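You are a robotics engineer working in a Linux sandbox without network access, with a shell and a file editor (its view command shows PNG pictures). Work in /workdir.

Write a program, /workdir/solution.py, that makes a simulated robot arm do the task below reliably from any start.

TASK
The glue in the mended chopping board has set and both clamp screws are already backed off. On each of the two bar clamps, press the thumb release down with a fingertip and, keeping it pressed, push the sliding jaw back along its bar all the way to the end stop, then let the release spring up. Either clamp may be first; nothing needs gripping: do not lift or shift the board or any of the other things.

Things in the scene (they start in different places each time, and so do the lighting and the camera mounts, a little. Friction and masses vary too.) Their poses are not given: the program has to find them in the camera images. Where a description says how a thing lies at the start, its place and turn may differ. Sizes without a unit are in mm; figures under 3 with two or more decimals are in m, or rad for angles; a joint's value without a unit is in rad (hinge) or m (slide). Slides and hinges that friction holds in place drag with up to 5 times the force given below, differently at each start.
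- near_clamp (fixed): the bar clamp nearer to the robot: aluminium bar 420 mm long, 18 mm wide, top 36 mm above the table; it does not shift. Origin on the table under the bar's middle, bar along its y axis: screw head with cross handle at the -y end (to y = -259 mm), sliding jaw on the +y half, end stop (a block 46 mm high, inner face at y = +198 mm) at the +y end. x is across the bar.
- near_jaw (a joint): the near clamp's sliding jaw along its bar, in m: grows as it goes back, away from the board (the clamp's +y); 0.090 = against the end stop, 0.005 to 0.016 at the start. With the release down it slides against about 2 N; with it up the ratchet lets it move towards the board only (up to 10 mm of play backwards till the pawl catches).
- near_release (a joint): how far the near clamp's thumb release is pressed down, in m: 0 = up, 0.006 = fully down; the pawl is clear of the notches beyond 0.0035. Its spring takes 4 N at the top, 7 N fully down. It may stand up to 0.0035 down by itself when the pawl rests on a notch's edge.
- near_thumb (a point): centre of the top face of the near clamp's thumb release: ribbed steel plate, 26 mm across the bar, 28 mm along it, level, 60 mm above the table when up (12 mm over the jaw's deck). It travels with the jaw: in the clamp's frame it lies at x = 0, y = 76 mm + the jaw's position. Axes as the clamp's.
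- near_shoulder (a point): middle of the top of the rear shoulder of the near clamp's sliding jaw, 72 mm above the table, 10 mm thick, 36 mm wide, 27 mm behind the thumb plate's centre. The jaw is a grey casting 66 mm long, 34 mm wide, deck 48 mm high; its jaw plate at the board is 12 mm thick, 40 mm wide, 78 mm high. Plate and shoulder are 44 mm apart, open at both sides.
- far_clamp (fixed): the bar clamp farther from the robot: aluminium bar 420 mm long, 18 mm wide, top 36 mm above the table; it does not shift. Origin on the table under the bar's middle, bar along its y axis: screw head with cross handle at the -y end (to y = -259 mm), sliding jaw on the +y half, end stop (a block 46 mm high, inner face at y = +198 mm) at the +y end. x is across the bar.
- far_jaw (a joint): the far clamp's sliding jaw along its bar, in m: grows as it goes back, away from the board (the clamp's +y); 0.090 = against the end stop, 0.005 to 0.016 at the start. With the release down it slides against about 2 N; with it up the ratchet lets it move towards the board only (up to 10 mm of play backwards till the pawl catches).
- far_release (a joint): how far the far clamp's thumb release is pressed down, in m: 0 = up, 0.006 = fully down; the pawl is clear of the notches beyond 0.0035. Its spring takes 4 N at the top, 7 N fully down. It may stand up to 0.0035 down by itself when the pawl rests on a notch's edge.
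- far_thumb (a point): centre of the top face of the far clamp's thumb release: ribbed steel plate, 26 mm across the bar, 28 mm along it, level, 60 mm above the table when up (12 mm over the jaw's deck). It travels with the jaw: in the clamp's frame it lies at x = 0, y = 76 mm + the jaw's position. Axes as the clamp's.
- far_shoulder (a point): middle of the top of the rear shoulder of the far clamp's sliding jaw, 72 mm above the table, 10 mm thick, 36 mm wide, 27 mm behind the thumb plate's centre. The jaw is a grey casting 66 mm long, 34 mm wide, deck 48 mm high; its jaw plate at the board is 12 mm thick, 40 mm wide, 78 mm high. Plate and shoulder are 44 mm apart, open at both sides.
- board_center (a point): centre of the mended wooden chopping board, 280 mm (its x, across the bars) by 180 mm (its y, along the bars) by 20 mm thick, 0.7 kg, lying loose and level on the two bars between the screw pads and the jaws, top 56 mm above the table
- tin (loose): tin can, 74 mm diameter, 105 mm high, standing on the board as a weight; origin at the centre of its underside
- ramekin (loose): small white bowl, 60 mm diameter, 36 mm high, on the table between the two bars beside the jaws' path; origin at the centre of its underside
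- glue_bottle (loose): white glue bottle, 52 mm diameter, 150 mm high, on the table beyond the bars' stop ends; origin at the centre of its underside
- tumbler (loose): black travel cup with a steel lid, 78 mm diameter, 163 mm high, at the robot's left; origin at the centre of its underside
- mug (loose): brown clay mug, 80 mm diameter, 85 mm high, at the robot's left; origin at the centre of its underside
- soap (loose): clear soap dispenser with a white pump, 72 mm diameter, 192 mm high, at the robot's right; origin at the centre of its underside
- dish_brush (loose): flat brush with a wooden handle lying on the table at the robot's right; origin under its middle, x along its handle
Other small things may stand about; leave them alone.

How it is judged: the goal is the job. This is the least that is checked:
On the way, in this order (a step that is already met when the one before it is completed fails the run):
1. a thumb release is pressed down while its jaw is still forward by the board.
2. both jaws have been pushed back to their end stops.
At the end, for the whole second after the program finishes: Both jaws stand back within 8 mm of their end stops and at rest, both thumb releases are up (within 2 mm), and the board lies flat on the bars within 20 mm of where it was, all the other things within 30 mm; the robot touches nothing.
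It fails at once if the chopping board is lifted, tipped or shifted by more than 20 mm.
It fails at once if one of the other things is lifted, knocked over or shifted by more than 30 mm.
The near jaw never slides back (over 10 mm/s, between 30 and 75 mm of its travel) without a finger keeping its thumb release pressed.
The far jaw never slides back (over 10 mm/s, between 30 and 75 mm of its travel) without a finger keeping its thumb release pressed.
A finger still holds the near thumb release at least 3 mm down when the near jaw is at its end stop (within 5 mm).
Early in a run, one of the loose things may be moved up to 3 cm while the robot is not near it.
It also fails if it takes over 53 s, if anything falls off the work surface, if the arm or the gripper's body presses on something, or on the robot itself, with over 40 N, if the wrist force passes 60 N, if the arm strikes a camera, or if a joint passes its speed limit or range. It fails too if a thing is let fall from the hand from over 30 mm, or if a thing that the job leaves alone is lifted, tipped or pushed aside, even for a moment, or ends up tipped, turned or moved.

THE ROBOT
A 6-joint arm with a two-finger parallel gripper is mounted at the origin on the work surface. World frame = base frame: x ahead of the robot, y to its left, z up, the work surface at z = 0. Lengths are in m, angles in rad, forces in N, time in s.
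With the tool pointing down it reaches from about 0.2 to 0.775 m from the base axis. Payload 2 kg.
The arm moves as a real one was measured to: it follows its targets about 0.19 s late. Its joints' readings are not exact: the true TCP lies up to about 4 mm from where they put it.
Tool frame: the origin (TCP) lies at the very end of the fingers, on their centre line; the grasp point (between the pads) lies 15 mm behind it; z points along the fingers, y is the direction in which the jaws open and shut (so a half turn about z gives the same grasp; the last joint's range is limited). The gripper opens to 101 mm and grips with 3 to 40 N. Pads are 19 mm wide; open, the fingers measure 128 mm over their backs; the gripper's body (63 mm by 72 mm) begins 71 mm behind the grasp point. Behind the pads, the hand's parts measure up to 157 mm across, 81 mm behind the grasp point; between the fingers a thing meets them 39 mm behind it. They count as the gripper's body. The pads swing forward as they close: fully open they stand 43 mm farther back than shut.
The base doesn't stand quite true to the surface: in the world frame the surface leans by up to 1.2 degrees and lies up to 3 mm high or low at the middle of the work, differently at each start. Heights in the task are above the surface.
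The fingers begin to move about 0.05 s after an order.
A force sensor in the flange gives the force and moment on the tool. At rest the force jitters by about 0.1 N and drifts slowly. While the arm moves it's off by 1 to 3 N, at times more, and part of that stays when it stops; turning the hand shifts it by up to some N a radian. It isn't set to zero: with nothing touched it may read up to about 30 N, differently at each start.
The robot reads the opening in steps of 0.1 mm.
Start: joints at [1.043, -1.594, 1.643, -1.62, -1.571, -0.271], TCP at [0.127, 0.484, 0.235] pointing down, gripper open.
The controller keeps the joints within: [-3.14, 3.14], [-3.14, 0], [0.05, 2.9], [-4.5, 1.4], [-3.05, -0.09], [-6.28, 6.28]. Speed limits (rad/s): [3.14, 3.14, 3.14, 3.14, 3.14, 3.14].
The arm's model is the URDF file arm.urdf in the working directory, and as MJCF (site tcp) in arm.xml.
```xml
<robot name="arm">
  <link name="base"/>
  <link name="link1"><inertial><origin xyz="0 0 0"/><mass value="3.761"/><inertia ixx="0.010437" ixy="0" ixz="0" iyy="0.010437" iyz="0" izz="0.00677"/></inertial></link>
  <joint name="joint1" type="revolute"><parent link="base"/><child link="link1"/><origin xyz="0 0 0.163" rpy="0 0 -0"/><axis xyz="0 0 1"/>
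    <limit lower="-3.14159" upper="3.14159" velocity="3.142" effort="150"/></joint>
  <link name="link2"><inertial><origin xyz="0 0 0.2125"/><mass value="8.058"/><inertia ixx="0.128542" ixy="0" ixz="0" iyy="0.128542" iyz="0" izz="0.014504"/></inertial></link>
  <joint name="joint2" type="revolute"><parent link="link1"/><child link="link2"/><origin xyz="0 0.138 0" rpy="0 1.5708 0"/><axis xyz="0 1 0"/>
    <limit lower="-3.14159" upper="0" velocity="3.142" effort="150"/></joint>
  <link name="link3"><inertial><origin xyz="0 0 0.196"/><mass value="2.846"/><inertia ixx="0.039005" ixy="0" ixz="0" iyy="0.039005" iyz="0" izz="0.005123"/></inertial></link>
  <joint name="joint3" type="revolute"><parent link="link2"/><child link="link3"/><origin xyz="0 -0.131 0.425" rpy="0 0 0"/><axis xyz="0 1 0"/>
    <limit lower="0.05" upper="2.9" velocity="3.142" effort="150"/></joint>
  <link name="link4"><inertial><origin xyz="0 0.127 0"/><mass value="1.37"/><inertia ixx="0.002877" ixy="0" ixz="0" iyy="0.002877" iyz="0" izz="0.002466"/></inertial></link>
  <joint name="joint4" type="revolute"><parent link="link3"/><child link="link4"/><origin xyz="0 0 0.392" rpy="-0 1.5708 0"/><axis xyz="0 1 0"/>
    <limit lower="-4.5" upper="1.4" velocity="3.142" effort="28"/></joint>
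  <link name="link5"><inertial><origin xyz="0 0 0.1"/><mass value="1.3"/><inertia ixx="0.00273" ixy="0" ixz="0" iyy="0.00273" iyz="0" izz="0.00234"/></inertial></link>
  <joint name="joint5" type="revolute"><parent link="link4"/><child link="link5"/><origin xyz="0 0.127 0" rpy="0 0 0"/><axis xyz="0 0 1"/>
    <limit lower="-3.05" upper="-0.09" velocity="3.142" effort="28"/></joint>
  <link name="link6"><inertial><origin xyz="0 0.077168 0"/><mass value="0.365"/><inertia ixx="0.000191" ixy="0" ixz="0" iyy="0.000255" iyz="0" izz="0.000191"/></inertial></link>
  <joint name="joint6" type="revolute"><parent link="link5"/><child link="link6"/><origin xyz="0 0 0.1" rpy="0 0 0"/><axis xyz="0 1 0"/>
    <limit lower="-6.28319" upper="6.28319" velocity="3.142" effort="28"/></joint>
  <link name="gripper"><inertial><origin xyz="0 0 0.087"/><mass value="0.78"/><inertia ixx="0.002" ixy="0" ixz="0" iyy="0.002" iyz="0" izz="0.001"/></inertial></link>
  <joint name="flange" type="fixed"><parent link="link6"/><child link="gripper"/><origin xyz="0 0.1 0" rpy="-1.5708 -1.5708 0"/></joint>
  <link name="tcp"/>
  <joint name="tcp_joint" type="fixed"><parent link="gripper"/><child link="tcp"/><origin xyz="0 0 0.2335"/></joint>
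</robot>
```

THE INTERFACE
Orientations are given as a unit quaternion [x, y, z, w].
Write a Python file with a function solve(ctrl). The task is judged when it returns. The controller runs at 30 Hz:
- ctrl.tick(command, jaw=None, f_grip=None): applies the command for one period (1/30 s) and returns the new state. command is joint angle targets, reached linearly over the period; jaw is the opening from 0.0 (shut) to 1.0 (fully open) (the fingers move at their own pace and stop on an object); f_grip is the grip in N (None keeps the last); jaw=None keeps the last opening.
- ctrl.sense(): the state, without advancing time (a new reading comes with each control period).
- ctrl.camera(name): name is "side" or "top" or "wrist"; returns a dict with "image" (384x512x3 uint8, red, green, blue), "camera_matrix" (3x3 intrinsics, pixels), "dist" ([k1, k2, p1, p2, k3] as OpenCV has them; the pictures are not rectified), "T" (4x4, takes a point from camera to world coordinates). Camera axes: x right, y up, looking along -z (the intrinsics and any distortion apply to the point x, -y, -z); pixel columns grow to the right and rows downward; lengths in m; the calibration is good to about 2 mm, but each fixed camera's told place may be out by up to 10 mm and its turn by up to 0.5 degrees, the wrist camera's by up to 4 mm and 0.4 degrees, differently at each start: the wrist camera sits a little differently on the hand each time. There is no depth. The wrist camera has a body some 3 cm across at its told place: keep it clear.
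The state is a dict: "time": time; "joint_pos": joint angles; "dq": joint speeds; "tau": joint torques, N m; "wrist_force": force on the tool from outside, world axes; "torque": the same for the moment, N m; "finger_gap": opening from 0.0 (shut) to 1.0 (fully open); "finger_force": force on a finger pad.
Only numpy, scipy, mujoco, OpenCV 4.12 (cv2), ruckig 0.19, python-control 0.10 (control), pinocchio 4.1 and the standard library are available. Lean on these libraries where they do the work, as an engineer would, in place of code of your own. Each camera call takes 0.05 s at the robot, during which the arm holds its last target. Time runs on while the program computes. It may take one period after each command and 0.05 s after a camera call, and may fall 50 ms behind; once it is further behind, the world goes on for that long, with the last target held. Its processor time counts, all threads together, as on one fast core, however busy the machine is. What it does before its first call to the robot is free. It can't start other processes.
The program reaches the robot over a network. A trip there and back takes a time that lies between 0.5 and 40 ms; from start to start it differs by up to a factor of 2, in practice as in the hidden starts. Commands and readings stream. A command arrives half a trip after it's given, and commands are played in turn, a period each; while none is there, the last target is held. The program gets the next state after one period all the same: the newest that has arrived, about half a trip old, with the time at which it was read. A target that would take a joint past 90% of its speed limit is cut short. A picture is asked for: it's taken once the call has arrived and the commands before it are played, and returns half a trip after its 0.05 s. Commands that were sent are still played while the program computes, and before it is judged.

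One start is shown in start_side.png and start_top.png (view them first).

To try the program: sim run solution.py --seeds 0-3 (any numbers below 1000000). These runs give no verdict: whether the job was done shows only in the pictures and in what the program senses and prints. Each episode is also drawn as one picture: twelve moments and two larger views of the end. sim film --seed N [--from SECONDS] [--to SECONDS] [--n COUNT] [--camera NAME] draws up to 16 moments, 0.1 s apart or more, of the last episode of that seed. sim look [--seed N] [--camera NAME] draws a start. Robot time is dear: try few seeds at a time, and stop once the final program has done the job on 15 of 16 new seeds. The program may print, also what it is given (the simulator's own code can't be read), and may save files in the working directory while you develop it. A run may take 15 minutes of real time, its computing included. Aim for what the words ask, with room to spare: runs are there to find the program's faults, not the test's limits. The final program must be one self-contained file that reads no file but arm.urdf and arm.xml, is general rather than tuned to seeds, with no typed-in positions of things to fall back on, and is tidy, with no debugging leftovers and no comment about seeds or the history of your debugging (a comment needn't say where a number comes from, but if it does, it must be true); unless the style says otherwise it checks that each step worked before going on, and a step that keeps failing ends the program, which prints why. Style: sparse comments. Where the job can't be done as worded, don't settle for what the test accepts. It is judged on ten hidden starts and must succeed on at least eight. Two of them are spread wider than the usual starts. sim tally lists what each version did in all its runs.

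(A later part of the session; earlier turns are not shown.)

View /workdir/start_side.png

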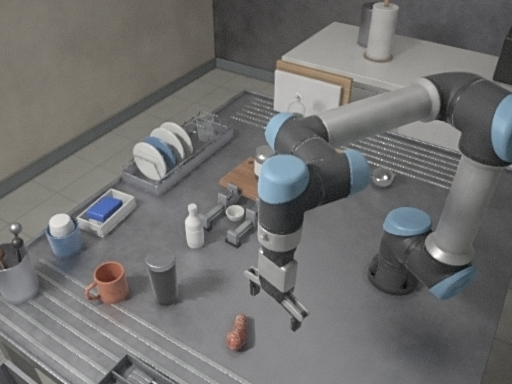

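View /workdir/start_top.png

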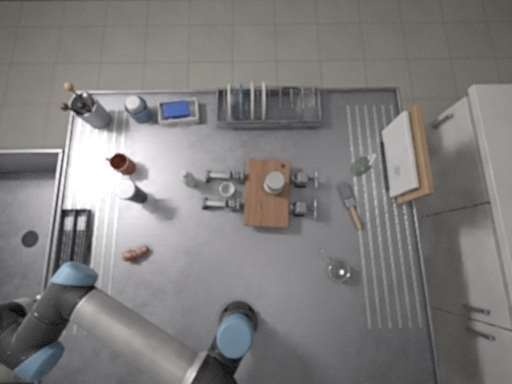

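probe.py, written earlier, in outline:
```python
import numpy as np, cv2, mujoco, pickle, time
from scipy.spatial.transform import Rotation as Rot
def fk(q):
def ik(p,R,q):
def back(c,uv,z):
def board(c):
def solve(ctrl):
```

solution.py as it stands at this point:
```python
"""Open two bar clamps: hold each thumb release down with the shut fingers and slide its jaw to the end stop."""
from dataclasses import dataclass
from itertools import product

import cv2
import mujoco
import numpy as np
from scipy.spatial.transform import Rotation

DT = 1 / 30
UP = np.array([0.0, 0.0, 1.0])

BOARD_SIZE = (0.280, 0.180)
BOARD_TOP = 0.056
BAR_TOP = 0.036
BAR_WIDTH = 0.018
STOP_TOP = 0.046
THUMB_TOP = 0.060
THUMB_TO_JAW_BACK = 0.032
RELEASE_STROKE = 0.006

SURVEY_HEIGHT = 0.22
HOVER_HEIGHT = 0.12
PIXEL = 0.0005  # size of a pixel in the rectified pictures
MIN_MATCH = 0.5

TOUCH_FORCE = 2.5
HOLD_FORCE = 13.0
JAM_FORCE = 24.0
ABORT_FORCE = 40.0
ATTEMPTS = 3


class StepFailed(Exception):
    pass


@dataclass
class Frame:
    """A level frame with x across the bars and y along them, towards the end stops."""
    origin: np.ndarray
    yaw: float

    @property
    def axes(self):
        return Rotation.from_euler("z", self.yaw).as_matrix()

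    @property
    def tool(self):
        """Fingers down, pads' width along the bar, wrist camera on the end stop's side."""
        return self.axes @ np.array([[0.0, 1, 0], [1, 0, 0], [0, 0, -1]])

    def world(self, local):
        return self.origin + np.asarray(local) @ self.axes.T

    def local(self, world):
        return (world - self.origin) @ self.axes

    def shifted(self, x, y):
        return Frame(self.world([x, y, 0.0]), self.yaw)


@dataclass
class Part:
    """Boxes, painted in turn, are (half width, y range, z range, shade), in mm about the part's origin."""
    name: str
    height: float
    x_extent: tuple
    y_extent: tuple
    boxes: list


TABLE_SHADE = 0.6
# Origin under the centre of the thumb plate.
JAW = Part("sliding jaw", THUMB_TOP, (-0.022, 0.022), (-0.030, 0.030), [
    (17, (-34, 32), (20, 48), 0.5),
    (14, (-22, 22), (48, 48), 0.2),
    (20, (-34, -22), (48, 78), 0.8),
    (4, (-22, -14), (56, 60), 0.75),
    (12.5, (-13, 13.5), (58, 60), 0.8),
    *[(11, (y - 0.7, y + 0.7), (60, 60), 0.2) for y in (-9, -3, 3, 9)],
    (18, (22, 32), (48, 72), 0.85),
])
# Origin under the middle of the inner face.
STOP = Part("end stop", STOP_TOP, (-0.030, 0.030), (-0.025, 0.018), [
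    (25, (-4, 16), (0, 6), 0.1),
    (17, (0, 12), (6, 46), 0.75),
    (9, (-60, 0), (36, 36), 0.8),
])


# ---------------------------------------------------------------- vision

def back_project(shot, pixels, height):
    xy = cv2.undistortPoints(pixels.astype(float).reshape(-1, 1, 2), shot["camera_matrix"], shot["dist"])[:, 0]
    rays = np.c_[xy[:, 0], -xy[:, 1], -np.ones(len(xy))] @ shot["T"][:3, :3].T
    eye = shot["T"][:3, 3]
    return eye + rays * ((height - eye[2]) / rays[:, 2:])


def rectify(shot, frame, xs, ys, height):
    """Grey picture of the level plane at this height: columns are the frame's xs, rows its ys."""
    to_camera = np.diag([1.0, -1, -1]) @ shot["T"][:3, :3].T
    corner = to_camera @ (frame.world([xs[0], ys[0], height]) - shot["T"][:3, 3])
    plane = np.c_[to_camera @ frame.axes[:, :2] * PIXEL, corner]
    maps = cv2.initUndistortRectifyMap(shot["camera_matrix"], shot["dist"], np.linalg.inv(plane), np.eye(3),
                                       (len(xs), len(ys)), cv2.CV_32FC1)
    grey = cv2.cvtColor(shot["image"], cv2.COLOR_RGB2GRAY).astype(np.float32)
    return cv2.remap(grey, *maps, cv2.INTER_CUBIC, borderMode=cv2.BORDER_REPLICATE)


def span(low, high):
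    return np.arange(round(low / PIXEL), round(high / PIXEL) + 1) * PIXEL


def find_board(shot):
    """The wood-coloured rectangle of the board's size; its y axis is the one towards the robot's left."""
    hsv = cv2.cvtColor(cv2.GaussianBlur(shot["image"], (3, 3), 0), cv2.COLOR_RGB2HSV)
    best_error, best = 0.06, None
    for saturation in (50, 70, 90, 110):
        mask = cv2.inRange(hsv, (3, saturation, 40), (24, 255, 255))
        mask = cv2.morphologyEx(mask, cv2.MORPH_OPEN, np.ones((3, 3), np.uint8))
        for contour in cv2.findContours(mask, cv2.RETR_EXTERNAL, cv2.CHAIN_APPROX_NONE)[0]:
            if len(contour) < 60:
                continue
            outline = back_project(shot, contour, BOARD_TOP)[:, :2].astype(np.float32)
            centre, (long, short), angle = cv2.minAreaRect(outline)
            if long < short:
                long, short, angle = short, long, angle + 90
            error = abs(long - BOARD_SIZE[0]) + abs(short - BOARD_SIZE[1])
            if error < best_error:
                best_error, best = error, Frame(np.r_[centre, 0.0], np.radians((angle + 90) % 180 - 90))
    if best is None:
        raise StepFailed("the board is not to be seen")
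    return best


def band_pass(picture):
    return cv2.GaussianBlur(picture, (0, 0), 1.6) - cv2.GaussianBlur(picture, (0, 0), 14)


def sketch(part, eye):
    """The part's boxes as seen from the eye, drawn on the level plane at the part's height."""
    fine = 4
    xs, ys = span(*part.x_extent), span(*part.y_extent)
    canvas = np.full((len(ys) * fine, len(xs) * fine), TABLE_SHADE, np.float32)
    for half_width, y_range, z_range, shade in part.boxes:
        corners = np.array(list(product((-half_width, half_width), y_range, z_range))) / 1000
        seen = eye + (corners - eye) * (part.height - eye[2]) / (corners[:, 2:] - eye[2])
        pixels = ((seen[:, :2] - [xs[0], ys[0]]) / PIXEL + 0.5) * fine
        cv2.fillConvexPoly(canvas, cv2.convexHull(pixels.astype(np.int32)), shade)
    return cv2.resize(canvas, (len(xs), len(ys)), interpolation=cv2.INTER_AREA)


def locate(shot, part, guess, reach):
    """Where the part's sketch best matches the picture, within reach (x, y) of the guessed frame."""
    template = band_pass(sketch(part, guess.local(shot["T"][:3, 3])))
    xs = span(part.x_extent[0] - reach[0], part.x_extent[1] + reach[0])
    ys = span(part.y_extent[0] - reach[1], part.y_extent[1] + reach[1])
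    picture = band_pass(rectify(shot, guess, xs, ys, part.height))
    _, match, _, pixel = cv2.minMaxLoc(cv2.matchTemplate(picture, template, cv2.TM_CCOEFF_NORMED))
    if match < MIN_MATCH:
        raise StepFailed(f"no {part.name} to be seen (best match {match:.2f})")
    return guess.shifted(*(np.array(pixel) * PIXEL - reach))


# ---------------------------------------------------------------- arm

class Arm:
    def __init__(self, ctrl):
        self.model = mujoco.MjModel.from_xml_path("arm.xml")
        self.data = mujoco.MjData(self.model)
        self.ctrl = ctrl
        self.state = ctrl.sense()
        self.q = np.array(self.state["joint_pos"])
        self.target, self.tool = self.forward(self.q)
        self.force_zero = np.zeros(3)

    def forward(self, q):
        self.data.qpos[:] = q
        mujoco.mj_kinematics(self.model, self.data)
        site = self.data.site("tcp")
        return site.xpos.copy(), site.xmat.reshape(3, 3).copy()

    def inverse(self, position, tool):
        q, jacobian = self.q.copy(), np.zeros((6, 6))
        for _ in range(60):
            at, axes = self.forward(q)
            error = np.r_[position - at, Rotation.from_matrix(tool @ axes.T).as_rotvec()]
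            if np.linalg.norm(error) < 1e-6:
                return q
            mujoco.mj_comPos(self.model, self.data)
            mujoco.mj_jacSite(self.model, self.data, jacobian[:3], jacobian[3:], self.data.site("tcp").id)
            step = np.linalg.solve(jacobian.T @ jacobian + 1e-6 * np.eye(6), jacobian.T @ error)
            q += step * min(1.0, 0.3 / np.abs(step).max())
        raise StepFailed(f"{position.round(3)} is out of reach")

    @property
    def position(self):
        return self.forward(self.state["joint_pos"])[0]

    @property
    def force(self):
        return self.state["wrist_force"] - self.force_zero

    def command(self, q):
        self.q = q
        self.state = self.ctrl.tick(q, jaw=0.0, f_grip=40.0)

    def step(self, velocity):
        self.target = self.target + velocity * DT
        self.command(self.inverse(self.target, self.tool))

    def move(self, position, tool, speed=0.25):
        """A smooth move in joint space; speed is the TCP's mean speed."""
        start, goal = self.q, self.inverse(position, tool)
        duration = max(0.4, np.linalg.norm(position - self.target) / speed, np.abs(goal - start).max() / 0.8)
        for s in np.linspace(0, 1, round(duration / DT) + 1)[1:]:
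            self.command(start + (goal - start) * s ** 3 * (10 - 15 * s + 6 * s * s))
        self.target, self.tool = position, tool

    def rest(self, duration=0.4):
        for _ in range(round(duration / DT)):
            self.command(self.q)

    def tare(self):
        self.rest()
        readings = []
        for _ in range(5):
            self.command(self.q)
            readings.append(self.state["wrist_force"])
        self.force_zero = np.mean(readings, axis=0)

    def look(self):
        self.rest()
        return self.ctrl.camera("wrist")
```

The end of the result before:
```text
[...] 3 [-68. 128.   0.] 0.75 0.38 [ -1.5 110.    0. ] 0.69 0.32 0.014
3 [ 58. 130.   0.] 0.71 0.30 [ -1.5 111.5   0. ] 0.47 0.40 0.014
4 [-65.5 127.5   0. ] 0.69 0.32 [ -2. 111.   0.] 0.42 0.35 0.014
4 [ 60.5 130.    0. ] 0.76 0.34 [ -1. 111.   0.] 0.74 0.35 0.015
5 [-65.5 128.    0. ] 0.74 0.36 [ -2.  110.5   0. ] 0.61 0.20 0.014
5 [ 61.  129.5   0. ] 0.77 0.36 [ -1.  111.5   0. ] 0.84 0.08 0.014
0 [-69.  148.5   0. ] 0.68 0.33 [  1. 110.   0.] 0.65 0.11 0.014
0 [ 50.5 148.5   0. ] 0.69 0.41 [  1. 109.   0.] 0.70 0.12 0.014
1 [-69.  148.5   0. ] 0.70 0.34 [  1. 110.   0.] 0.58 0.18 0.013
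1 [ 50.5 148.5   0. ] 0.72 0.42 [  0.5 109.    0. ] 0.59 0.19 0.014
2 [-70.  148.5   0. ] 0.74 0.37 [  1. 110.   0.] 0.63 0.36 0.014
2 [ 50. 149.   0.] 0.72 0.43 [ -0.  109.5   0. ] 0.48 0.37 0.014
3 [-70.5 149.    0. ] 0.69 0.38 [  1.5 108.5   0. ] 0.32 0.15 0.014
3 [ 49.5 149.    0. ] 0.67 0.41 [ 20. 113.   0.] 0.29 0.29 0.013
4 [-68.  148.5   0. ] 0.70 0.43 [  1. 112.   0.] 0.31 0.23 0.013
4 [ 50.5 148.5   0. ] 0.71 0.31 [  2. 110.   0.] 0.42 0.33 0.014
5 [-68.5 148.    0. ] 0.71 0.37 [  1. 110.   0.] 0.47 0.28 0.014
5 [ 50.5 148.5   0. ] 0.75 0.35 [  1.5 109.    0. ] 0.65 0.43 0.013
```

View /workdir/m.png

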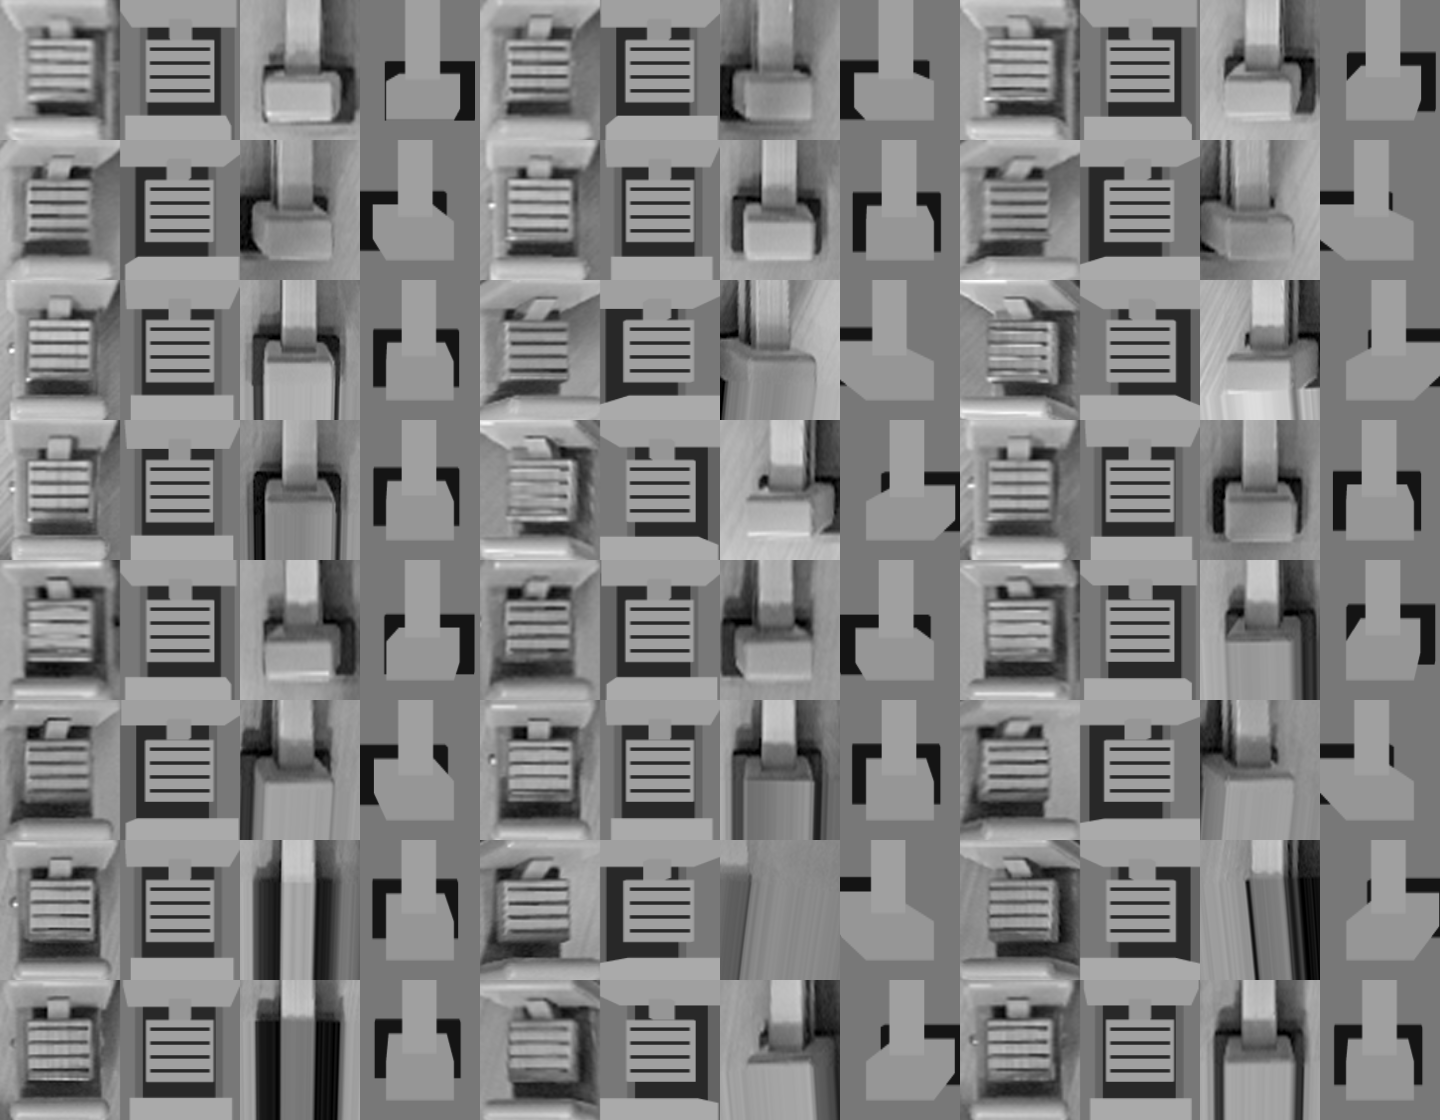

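```bash
cd /workdir; cat >> solution.py <<'E'


# ---------------------------------------------------------------- task

def survey(arm):
    """Rough frames of the two jaws, the near one first."""
    board = find_board(arm.ctrl.camera("top"))
    arm.move(board.world([0, 0.15, SURVEY_HEIGHT]), board.tool)
    shot = arm.look()
    return [locate(shot, JAW, board.shifted(x, 0.133), (0.05, 0.045)) for x in (-0.065, 0.065)]


def measure(arm, jaw):
    """From close above: the jaw's frame, aligned with its bar, and the way left to the end stop."""
    arm.move(jaw.world([0, 0.015, HOVER_HEIGHT]), jaw.tool)
    shot = arm.look()
    jaw = locate(shot, JAW, jaw, (0.012, 0.012))
    stop = locate(shot, STOP, jaw.shifted(0, 0.112), (0.02, 0.015))
    x, y, _ = jaw.local(stop.origin)
    return Frame(jaw.origin, jaw.yaw - np.arctan2(x, y)), np.hypot(x, y) - THUMB_TO_JAW_BACK


def hold_speed(arm):
    """Upward speed that keeps the release on its lower stop."""
    return np.clip(0.00025 * (arm.force[2] - HOLD_FORCE), -0.003, 0.006)


def press(arm, jaw):
    arm.move(jaw.world([0, 0, THUMB_TOP + 0.028]), jaw.tool, 0.08)
    arm.tare()
    while arm.force[2] < TOUCH_FORCE:
        if arm.target[2] < THUMB_TOP - 0.018:
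            raise StepFailed("felt no thumb release")
        arm.step(-0.010 * UP)
    top = arm.position[2]
    while arm.force[2] < HOLD_FORCE - 2:
        arm.step(-0.002 * UP)
    print("stroke", top, top - arm.position[2])
    for _ in range(20):
        arm.step(hold_speed(arm) * UP)


def slide(arm, jaw, way):
    along = jaw.axes[:, 1]
    while -arm.force @ along < 17:
        gone = jaw.local(arm.target)[1]
        if gone > way + 0.025:
            raise StepFailed("felt no end stop")
        arm.step((0.02 if gone < way - 0.005 else 0.004) * along + hold_speed(arm) * UP)
    for _ in range(15):
        arm.step(hold_speed(arm) * UP)
    print("gone", jaw.local(arm.position), way)
    for _ in range(30):
        arm.step(hold_speed(arm) * UP + along * 0.0003 * min(0, arm.force @ along + 3))
    for _ in range(60):
        arm.step(0.006 * UP)


def solve(ctrl):
    arm = Arm(ctrl)
    for jaw in survey(arm):
        jaw, way = measure(arm, jaw)
        press(arm, jaw)
        slide(arm, jaw, way)
        arm.move(np.r_[arm.target[:2], HOVER_HEIGHT], jaw.tool)
        arm.move(jaw.world([0, 0.015, HOVER_HEIGHT]), jaw.tool)
        end = locate(arm.look(), JAW, jaw.shifted(0, way), (0.01, 0.02))
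        print("end", jaw.local(end.origin), way)
E
cat > wrap.py <<'E'

import pickle as _pk, sys as _sys
_solve=solve; _locate=locate; _L={'ticks':[],'shots':[],'loc':[]}
def locate(shot,part,guess,reach):
    _L['loc'].append((len(_L['shots'])-1,part.name,guess.origin,guess.yaw,reach))
    return _locate(shot,part,guess,reach)
class _C:
    def __init__(s,c): s.c=c
    def sense(s): return s.c.sense()
    def camera(s,n):
        r=s.c.camera(n); _L['shots'].append(r); return r
    def tick(s,q,**k):
        r=s.c.tick(q,**k); _L['ticks'].append((np.array(q),r,_sys._getframe(3).f_code.co_name)); return r
def solve(ctrl):
    try: _solve(_C(ctrl))
    finally:
        n='data/r_%d.pkl'%(abs(_L['shots'][0]['T'][0,3])*1e7); print(n); _pk.dump(_L,open(n,'wb'))
E
cat > plot.py <<'E'
import sys,pickle,numpy as np,cv2,mujoco
from probe import fk
def load(f):
    L=pickle.load(open(f,'rb')); T=L['ticks']
    t=np.array([x[1]['time'] for x in T]); pc=np.array([fk(x[0])[0] for x in T]); pm=np.array([fk(x[1]['joint_pos'])[0] for x in T])
    F=np.array([x[1]['wrist_force'] for x in T]); R=[fk(x[0])[1] for x in T]; ph=[x[2] for x in T]
    al=np.array([r[:,0] for r in R]); ac=np.array([r[:,1] for r in R])
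    i0=next(i for i,x in enumerate(ph) if x=='press' and i>0 and ph[i-1]!='press') 
    return L,t,pc,pm,F,al,ac,ph
if __name__=='__main__':
  import matplotlib; matplotlib.use('Agg'); import matplotlib.pyplot as plt
  fs=sys.argv[1:]; fig,ax=plt.subplots(2*len(fs),1,figsize=(17,6*len(fs)))
  for k,f in enumerate(fs):
    L,t,pc,pm,F,al,ac,ph=load(f); i=np.argmax(pc[:,2]<.085); F=F-F[i]
    a=ax[2*k]; a.plot(t,F[:,2],t,-(F*al).sum(1),t,(F*ac).sum(1)); a.grid(); a.legend(['z','along','across'])
    a=ax[2*k+1]; a.plot(t,pc[:,2]*1e3,t,pm[:,2]*1e3); m=pm[:,2].min()*1e3; a.set_ylim(m-2,m+14); a.grid()
  plt.tight_layout(); plt.savefig('m.png')
E
python -c "import matplotlib; print('mpl')"; cat solution.py wrap.py > dev.py; sim run dev.py --seeds 3
```

```text
mpl
seed 3: ran (47.1 s)
  peaks (forces smoothed over 0.04 s; joint_speed as a share of its limit): {'wrist_N': 25.79, 'joint_speed': 0.34}
  printed:
    stroke 0.05462161164042073 0.006157888158623476
    gone [0.00100273 0.08750867 0.04899141] 0.07750456611484291
    end [1.91018309e-17 7.60045661e-02 0.00000000e+00] 0.07750456611484291
    stroke 0.0570066846834216 0.006306854005235035
    gone [0.00108048 0.08711075 0.0512095 ] 0.07701032061231633
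    end [2.66902086e-17 7.50103206e-02 0.00000000e+00] 0.07701032061231633
    data/r_2452675.pkl
seed 3 drawn, picture: /workdir/pics/film_4_3.png
1 run
```

```bash
cd /workdir; python plot.py data/r_2452675.pkl; python -c "
import pickle,cv2,numpy as np
S=pickle.load(open('data/r_2452675.pkl','rb'))['shots']
cv2.imwrite('m0.png',np.vstack([np.hstack([s['image'] for s in S[i:i+3]]) for i in (0,3)])[...,::-1])"
```

View /workdir/m.png

View /workdir/m0.png

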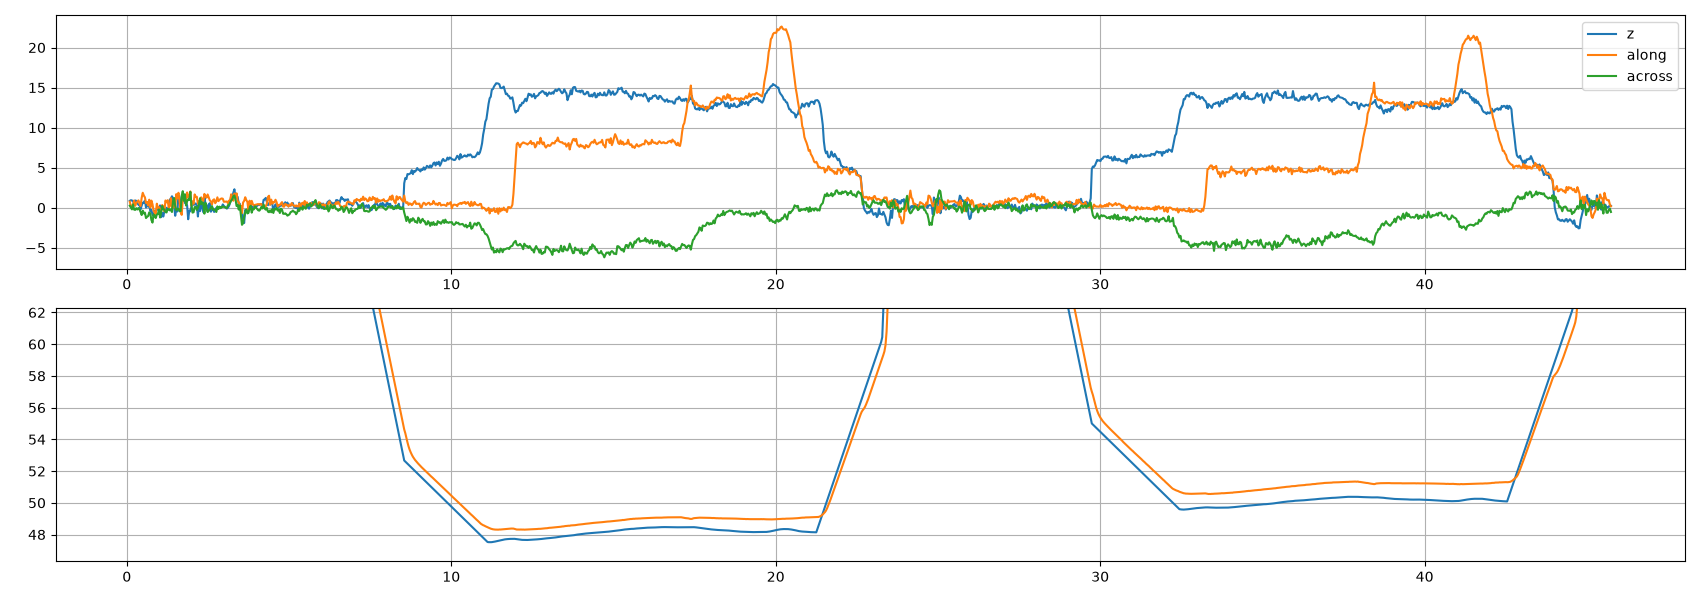

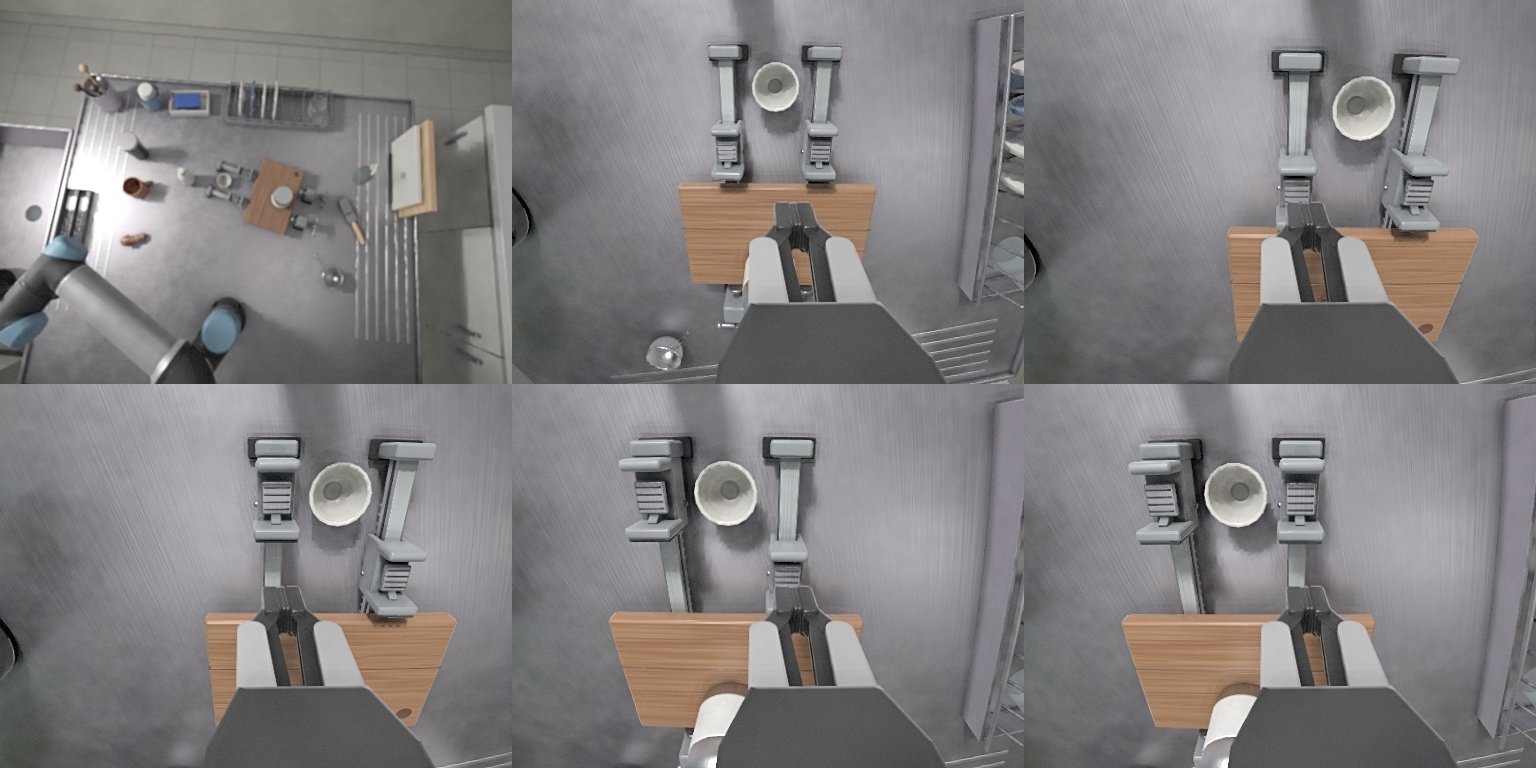

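```bash
cd /workdir; python - <<'E'
s=open('solution.py').read()
s=s[:s.index('# ---------------------------------------------------------------- task')]
a=s.index('BOARD_SIZE ='); b=s.index('class StepFailed')
s=s[:a]+'''BOARD_SIZE = (0.280, 0.180)
BOARD_TOP = 0.056
STOP_TOP = 0.046
THUMB_TOP = 0.060
THUMB_TO_JAW_BACK = 0.032

SURVEY_HEIGHT = 0.22
HOVER_HEIGHT = 0.14
PIXEL = 0.0005  # size of a pixel in the rectified pictures
MIN_MATCH = 0.45

TOUCH_FORCE = 2.5
HOLD_FORCE = 15.0  # well over the release spring's 7 N
JAM_FORCE = 18.0  # well over the jaw's drag
ATTEMPTS = 3


'''+s[b:]
a=s.index('def locate'); b=s.index('# ---------------------------------------------------------------- arm')
s=s[:a]+'''def best_match(shot, part, guess, reach):
    template = band_pass(sketch(part, guess.local(shot["T"][:3, 3])))
    xs = span(part.x_extent[0] - reach[0], part.x_extent[1] + reach[0])
    ys = span(part.y_extent[0] - reach[1], part.y_extent[1] + reach[1])
    picture = band_pass(rectify(shot, guess, xs, ys, part.height))
    _, match, _, pixel = cv2.minMaxLoc(cv2.matchTemplate(picture, template, cv2.TM_CCOEFF_NORMED))
    return guess.shifted(*(np.array(pixel) * PIXEL - reach)), match


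def locate(shot, part, guess, reach):
    """The part's frame, within reach (x, y) of the guess. The second pass has the perspective right."""
    rough, _ = best_match(shot, part, guess, reach)
    frame, match = best_match(shot, part, rough, (0.008, 0.008))
    if match < MIN_MATCH:
        raise StepFailed(f"no {part.name} to be seen (best match {match:.2f})")
    return frame


'''+s[b:]
a=s.index('    def move(')
s=s[:a]+'''    def halt(self):
        """Drop the way by which the target runs ahead of the arm."""
        self.target = self.position
        self.step(np.zeros(3))

    def move(self, position, tool, speed=0.2):
        """A smooth move in joint space; speed is the TCP's mean speed."""
        start, goal = self.q, self.inverse(position, tool)
        duration = max(0.4, np.linalg.norm(position - self.target) / speed, np.abs(goal - start).max() / 0.8)
        for s in np.linspace(0, 1, round(duration / DT) + 1)[1:]:
            self.command(start + (goal - start) * s ** 3 * (10 - 15 * s + 6 * s * s))
        self.target, self.tool = position, tool

    def rise(self):
        if self.target[2] < HOVER_HEIGHT:
            self.move(np.r_[self.target[:2], HOVER_HEIGHT], self.tool, 0.14)

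    def rest(self, duration):
        for _ in range(round(duration / DT)):
            self.command(self.q)

    def tare(self):
        self.rest(0.25)
        readings = []
        for _ in range(4):
            self.command(self.q)
            readings.append(self.state["wrist_force"])
        self.force_zero = np.mean(readings, axis=0)

    def look_from(self, frame, place, speed=0.2):
        self.move(frame.world(place), frame.tool, speed)
        self.rest(0.4)
        return self.ctrl.camera("wrist")


# ---------------------------------------------------------------- task

def survey(arm, board, attempt):
    """Rough frames of the two jaws, the near one first."""
    shot = arm.look_from(board, [0.02 * attempt, 0.14, SURVEY_HEIGHT - 0.01 * attempt], 0.28)
    return [locate(shot, JAW, board.shifted(x, 0.133), (0.05, 0.045)) for x in (-0.065, 0.065)]


def look_at_clamp(arm, bar, attempt):
    """Each attempt has its own viewpoint, in case of glare."""
    return arm.look_from(bar, [0.02 * attempt, -0.005, HOVER_HEIGHT + 0.015 * attempt])


def measure_clamp(arm, jaw, attempt):
    """The bar's frame, with its origin under the thumb plate, and the jaw's way to the end stop."""
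    shot = look_at_clamp(arm, jaw, attempt)
    jaw = locate(shot, JAW, jaw, (0.012, 0.012))
    stop = locate(shot, STOP, jaw.shifted(0, 0.112), (0.02, 0.015))
    x, y, _ = jaw.local(stop.origin)
    return Frame(jaw.origin, jaw.yaw - np.arctan2(x, y)), np.hypot(x, y) - THUMB_TO_JAW_BACK


def jaw_travel(arm, bar, attempt):
    jaw = locate(look_at_clamp(arm, bar, attempt), JAW, bar.shifted(0, 0.04), (0.008, 0.055))
    return bar.local(jaw.origin)[1]


def touch_down(arm, speed):
    """Descend until the fingertips touch; returns the height."""
    arm.tare()
    while arm.force[2] < TOUCH_FORCE:
        if arm.target[2] < THUMB_TOP - 0.02:
            raise StepFailed("felt no thumb release")
        arm.step(-speed * UP)
    return arm.position[2]


def hold_down(arm, velocity):
    """One period at this level velocity, with the release kept on its lower stop by force."""
    arm.step(velocity + UP * np.clip(0.00025 * (arm.force[2] - HOLD_FORCE), -0.003, 0.006))


def press_release(arm, jaw):
    arm.move(jaw.world([0, 0, THUMB_TOP + 0.024]), jaw.tool, 0.08)
    top = touch_down(arm, 0.012)
    while arm.force[2] < HOLD_FORCE - 4:
        if top - arm.position[2] > 0.010:
            raise StepFailed("the thumb release did not bottom out")
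        arm.step(-0.003 * UP)
    for _ in range(8):
        hold_down(arm, 0.0)
    if top - arm.position[2] < 0.002:
        raise StepFailed("what the fingers pressed did not give")


def slide_to_stop(arm, jaw, way):
    """Briskly for most of the way, then slowly until the push clearly exceeds the jaw's drag."""
    along = jaw.axes[:, 1]
    pushes = []
    while jaw.local(arm.target)[1] < way - 0.003:
        pushes.append(-arm.force @ along)
        if pushes[-1] > JAM_FORCE:
            raise StepFailed("the jaw jammed on its way")
        hold_down(arm, along * min(0.028, 0.004 * len(pushes)))
    stop_force = np.median(pushes) + 7 if len(pushes) > 30 else JAM_FORCE
    # The fingertips may slip over the plate until they meet the jaw's shoulder.
    while -arm.force @ along < stop_force:
        if jaw.local(arm.target)[1] > way + 0.03:
            raise StepFailed("felt no end stop")
        hold_down(arm, 0.005 * along)
    for _ in range(8):
        hold_down(arm, 0.0)


def let_release_up(arm, jaw):
    """Ease off without pulling the jaw forward, then feel how far the release has risen."""
    along = jaw.axes[:, 1]
    for _ in range(15):
        hold_down(arm, along * 0.0003 * min(0.0, arm.force @ along + 5))
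    bottom = arm.position[2]
    while arm.target[2] < bottom + 0.010:
        arm.step(0.015 * UP)
    arm.rest(0.15)
    arm.move(arm.target - 0.005 * along, arm.tool)
    risen = touch_down(arm, 0.006) - bottom
    arm.rise()
    if risen < 0.0045:
        raise StepFailed(f"the thumb release rose only {risen * 1000:.1f} mm")
    return risen


def open_jaw(arm, bar, way, attempt):
    start = jaw_travel(arm, bar, attempt) if attempt else 0.0
    jaw = bar.shifted(0, start)
    press_release(arm, jaw)
    slide_to_stop(arm, jaw, way - start)
    risen = let_release_up(arm, jaw)
    gap = way - retry(arm, jaw_travel, bar)
    if gap > 0.005:
        raise StepFailed(f"the jaw stands {gap * 1000:.0f} mm short of its end stop")
    return gap, risen


def retry(arm, step, *args):
    for attempt in range(ATTEMPTS):
        try:
            return step(arm, *args, attempt)
        except StepFailed as failure:
            print(f"{step.__name__}: {failure}")
            arm.halt()
            arm.rise()
    raise StepFailed(f"{step.__name__} failed {ATTEMPTS} times")


def solve(ctrl):
    arm = Arm(ctrl)
    try:
        board = find_board(ctrl.camera("top"))
        for name, jaw in zip(("near", "far"), retry(arm, survey, board)):
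            bar, way = retry(arm, measure_clamp, jaw)
            gap, risen = retry(arm, open_jaw, bar, way)
            print(f"{name} clamp open: jaw {gap * 1000:.1f} mm from its stop, release rose {risen * 1000:.1f} mm")
    except StepFailed as failure:
        print(f"Stopped: {failure}")
    arm.rest(0.3)
'''
open('solution.py','w').write(s)
w=open('wrap.py').read().replace("_sys._getframe(3).f_code.co_name","_ph()")
w+='''
def _ph():
    f=_sys._getframe(2); r=[]
    while f and f.f_code.co_name!='solve': r.append(f.f_code.co_name); f=f.f_back
    return r
'''
open('wrap.py','w').write(w)
p=open('plot.py').read(); p='\n'.join(l for l in p.split('\n') if 'i0=next' not in l).replace("np.argmax(pc[:,2]<.085)","np.argmax(pc[:,2]<.083)"); open('plot.py','w').write(p)
E
cat solution.py wrap.py > dev.py; sim run dev.py --seeds 4-6
for s in $(seq 14 45); do sim look --seed $s --camera top >/dev/null; done
cat > vb.py <<'E'
from solution import *
import pickle,glob
D=pickle.load(open('data/d_4888_-1499.pkl','rb'))['top']
ims=[]
for s in range(2,46):
    c=dict(D); c['image']=cv2.imread(f'pics/look_{s}.png')[...,::-1].copy()
    im=c['image'][...,::-1].copy()
    try:
        b=find_board(c); P=np.array([b.world([x,y,.056]) for x,y in [(-.14,-.09),(.14,-.09),(.14,.09),(-.14,.09)]])
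        pc=(P-c['T'][:3,3])@c['T'][:3,:3]; K=c['camera_matrix']; uv=np.c_[K[0,0]*pc[:,0]/-pc[:,2]+K[0,2],K[1,1]*pc[:,1]/pc[:,2]+K[1,2]]
        cv2.polylines(im,[(uv*16).astype('int32')],True,(0,255,0),1,cv2.LINE_AA,4); print(s,b.origin.round(2),np.degrees(b.yaw).round(),end='; ')
    except StepFailed as e: print(s,e)
    ims.append(im[100:280,140:380])
cv2.imwrite('m0.png',np.vstack([np.hstack(ims[i:i+7]) for i in range(2,44,7)]))
E
python vb.py
```

View /workdir/m0.png

```text
seed 4: ran (34.32 s)
  peaks (forces smoothed over 0.04 s; joint_speed as a share of its limit): {'wrist_N': 22.33, 'joint_speed': 0.3}
  printed:
    near clamp open: jaw -0.4 mm from its stop, release rose 6.7 mm
    far clamp open: jaw 0.0 mm from its stop, release rose 6.7 mm
    data/r_2578482.pkl
seed 5: ran (32.34 s)
  peaks (forces smoothed over 0.04 s; joint_speed as a share of its limit): {'wrist_N': 23.42, 'joint_speed': 0.37}
  printed:
    near clamp open: jaw 2.0 mm from its stop, release rose 6.6 mm
    far clamp open: jaw 2.0 mm from its stop, release rose 6.7 mm
    data/r_2542421.pkl
seed 6: ran (39.25 s)
  peaks (forces smoothed over 0.04 s; joint_speed as a share of its limit): {'wrist_N': 26.39, 'joint_speed': 0.36}
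  printed:
    near clamp open: jaw 1.5 mm from its stop, release rose 6.8 mm
    far clamp open: jaw 1.5 mm from its stop, release rose 7.0 mm
    data/r_2963334.pkl
seed 4 drawn, picture: /workdir/pics/film_7_4.png
seed 5 drawn, picture: /workdir/pics/film_7_5.png
seed 6 drawn, picture: /workdir/pics/film_7_6.png
3 run
2 [ 0.48 -0.19  0.  ] -27.0; 3 [ 0.49 -0.15  0.  ] -14.0; 4 [ 0.5  -0.04  0.  ] -30.0; 5 [0.49 0.09 0.  ] 10.0; 6 [ 0.52 -0.23  0.  ] -4.0; 7 [0.47 0.02 0.  ] 17.0; 8 [0.5  0.05 0.  ] 23.0; 9 [ 0.56 -0.15  0.  ] -3.0; 10 [ 0.49 -0.2   0.  ] -6.0; 11 [0.61 0.02 0.  ] 5.0; 12 [0.5  0.11 0.  ] -3.0; 13 [ 0.53 -0.07  0.  ] -6.0; 14 [0.48 0.01 0.  ] 12.0; 15 [ 0.58 -0.08  0.  ] 0.0; 16 [ 0.48 -0.15  0.  ] -2.0; 17 [ 0.58 -0.11  0.  ] 5.0; 18 [ 0.48 -0.09  0.  ] -27.0; 19 [ 0.59 -0.07  0.  ] -7.0; 20 [ 0.49 -0.18  0.  ] -10.0; 21 [0.45 0.04 0.  ] -10.0; 22 [ 0.57 -0.05  0.  ] 37.0; 23 [ 0.54 -0.1   0.  ] -17.0; 24 [ 0.46 -0.2   0.  ] -25.0; 25 [ 0.57 -0.08  0.  ] -8.0; 26 [ 0.6  -0.13  0.  ] 15.0; 27 [ 0.45 -0.21  0.  ] -32.0; 28 [0.45 0.02 0.  ] 12.0; 29 [ 0.5  -0.17  0.  ] 3.0; 30 [0.59 0.01 0.  ] 11.0; 31 [ 0.48 -0.19  0.  ] -5.0; 32 [0.54 0.05 0.  ] 11.0; 33 [ 0.59 -0.09  0.  ] -23.0; 34 [0.51 0.11 0.  ] 16.0; 35 [ 0.56 -0.15  0.  ] 25.0; 36 [ 0.48 -0.12  0.  ] 7.0; 37 [0.57 0.02 0.  ] 33.0; 38 [ 0.47 -0.21  0.  ] -13.0; 39 [ 0.61 -0.1   0.  ] 8.0; 40 [ 0.44 -0.18  0.  ] -24.0; 41 [ 0.56 -0.03  0.  ] 30.0; 42 [ 0.45 -0.14  0.  ] -12.0; 43 [ 0.52 -0.12  0.  ] 2.0; 44 [ 0.58 -0.11  0.  ] 16.0; 45 [0.52 0.02 0.  ] 15.0;
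```

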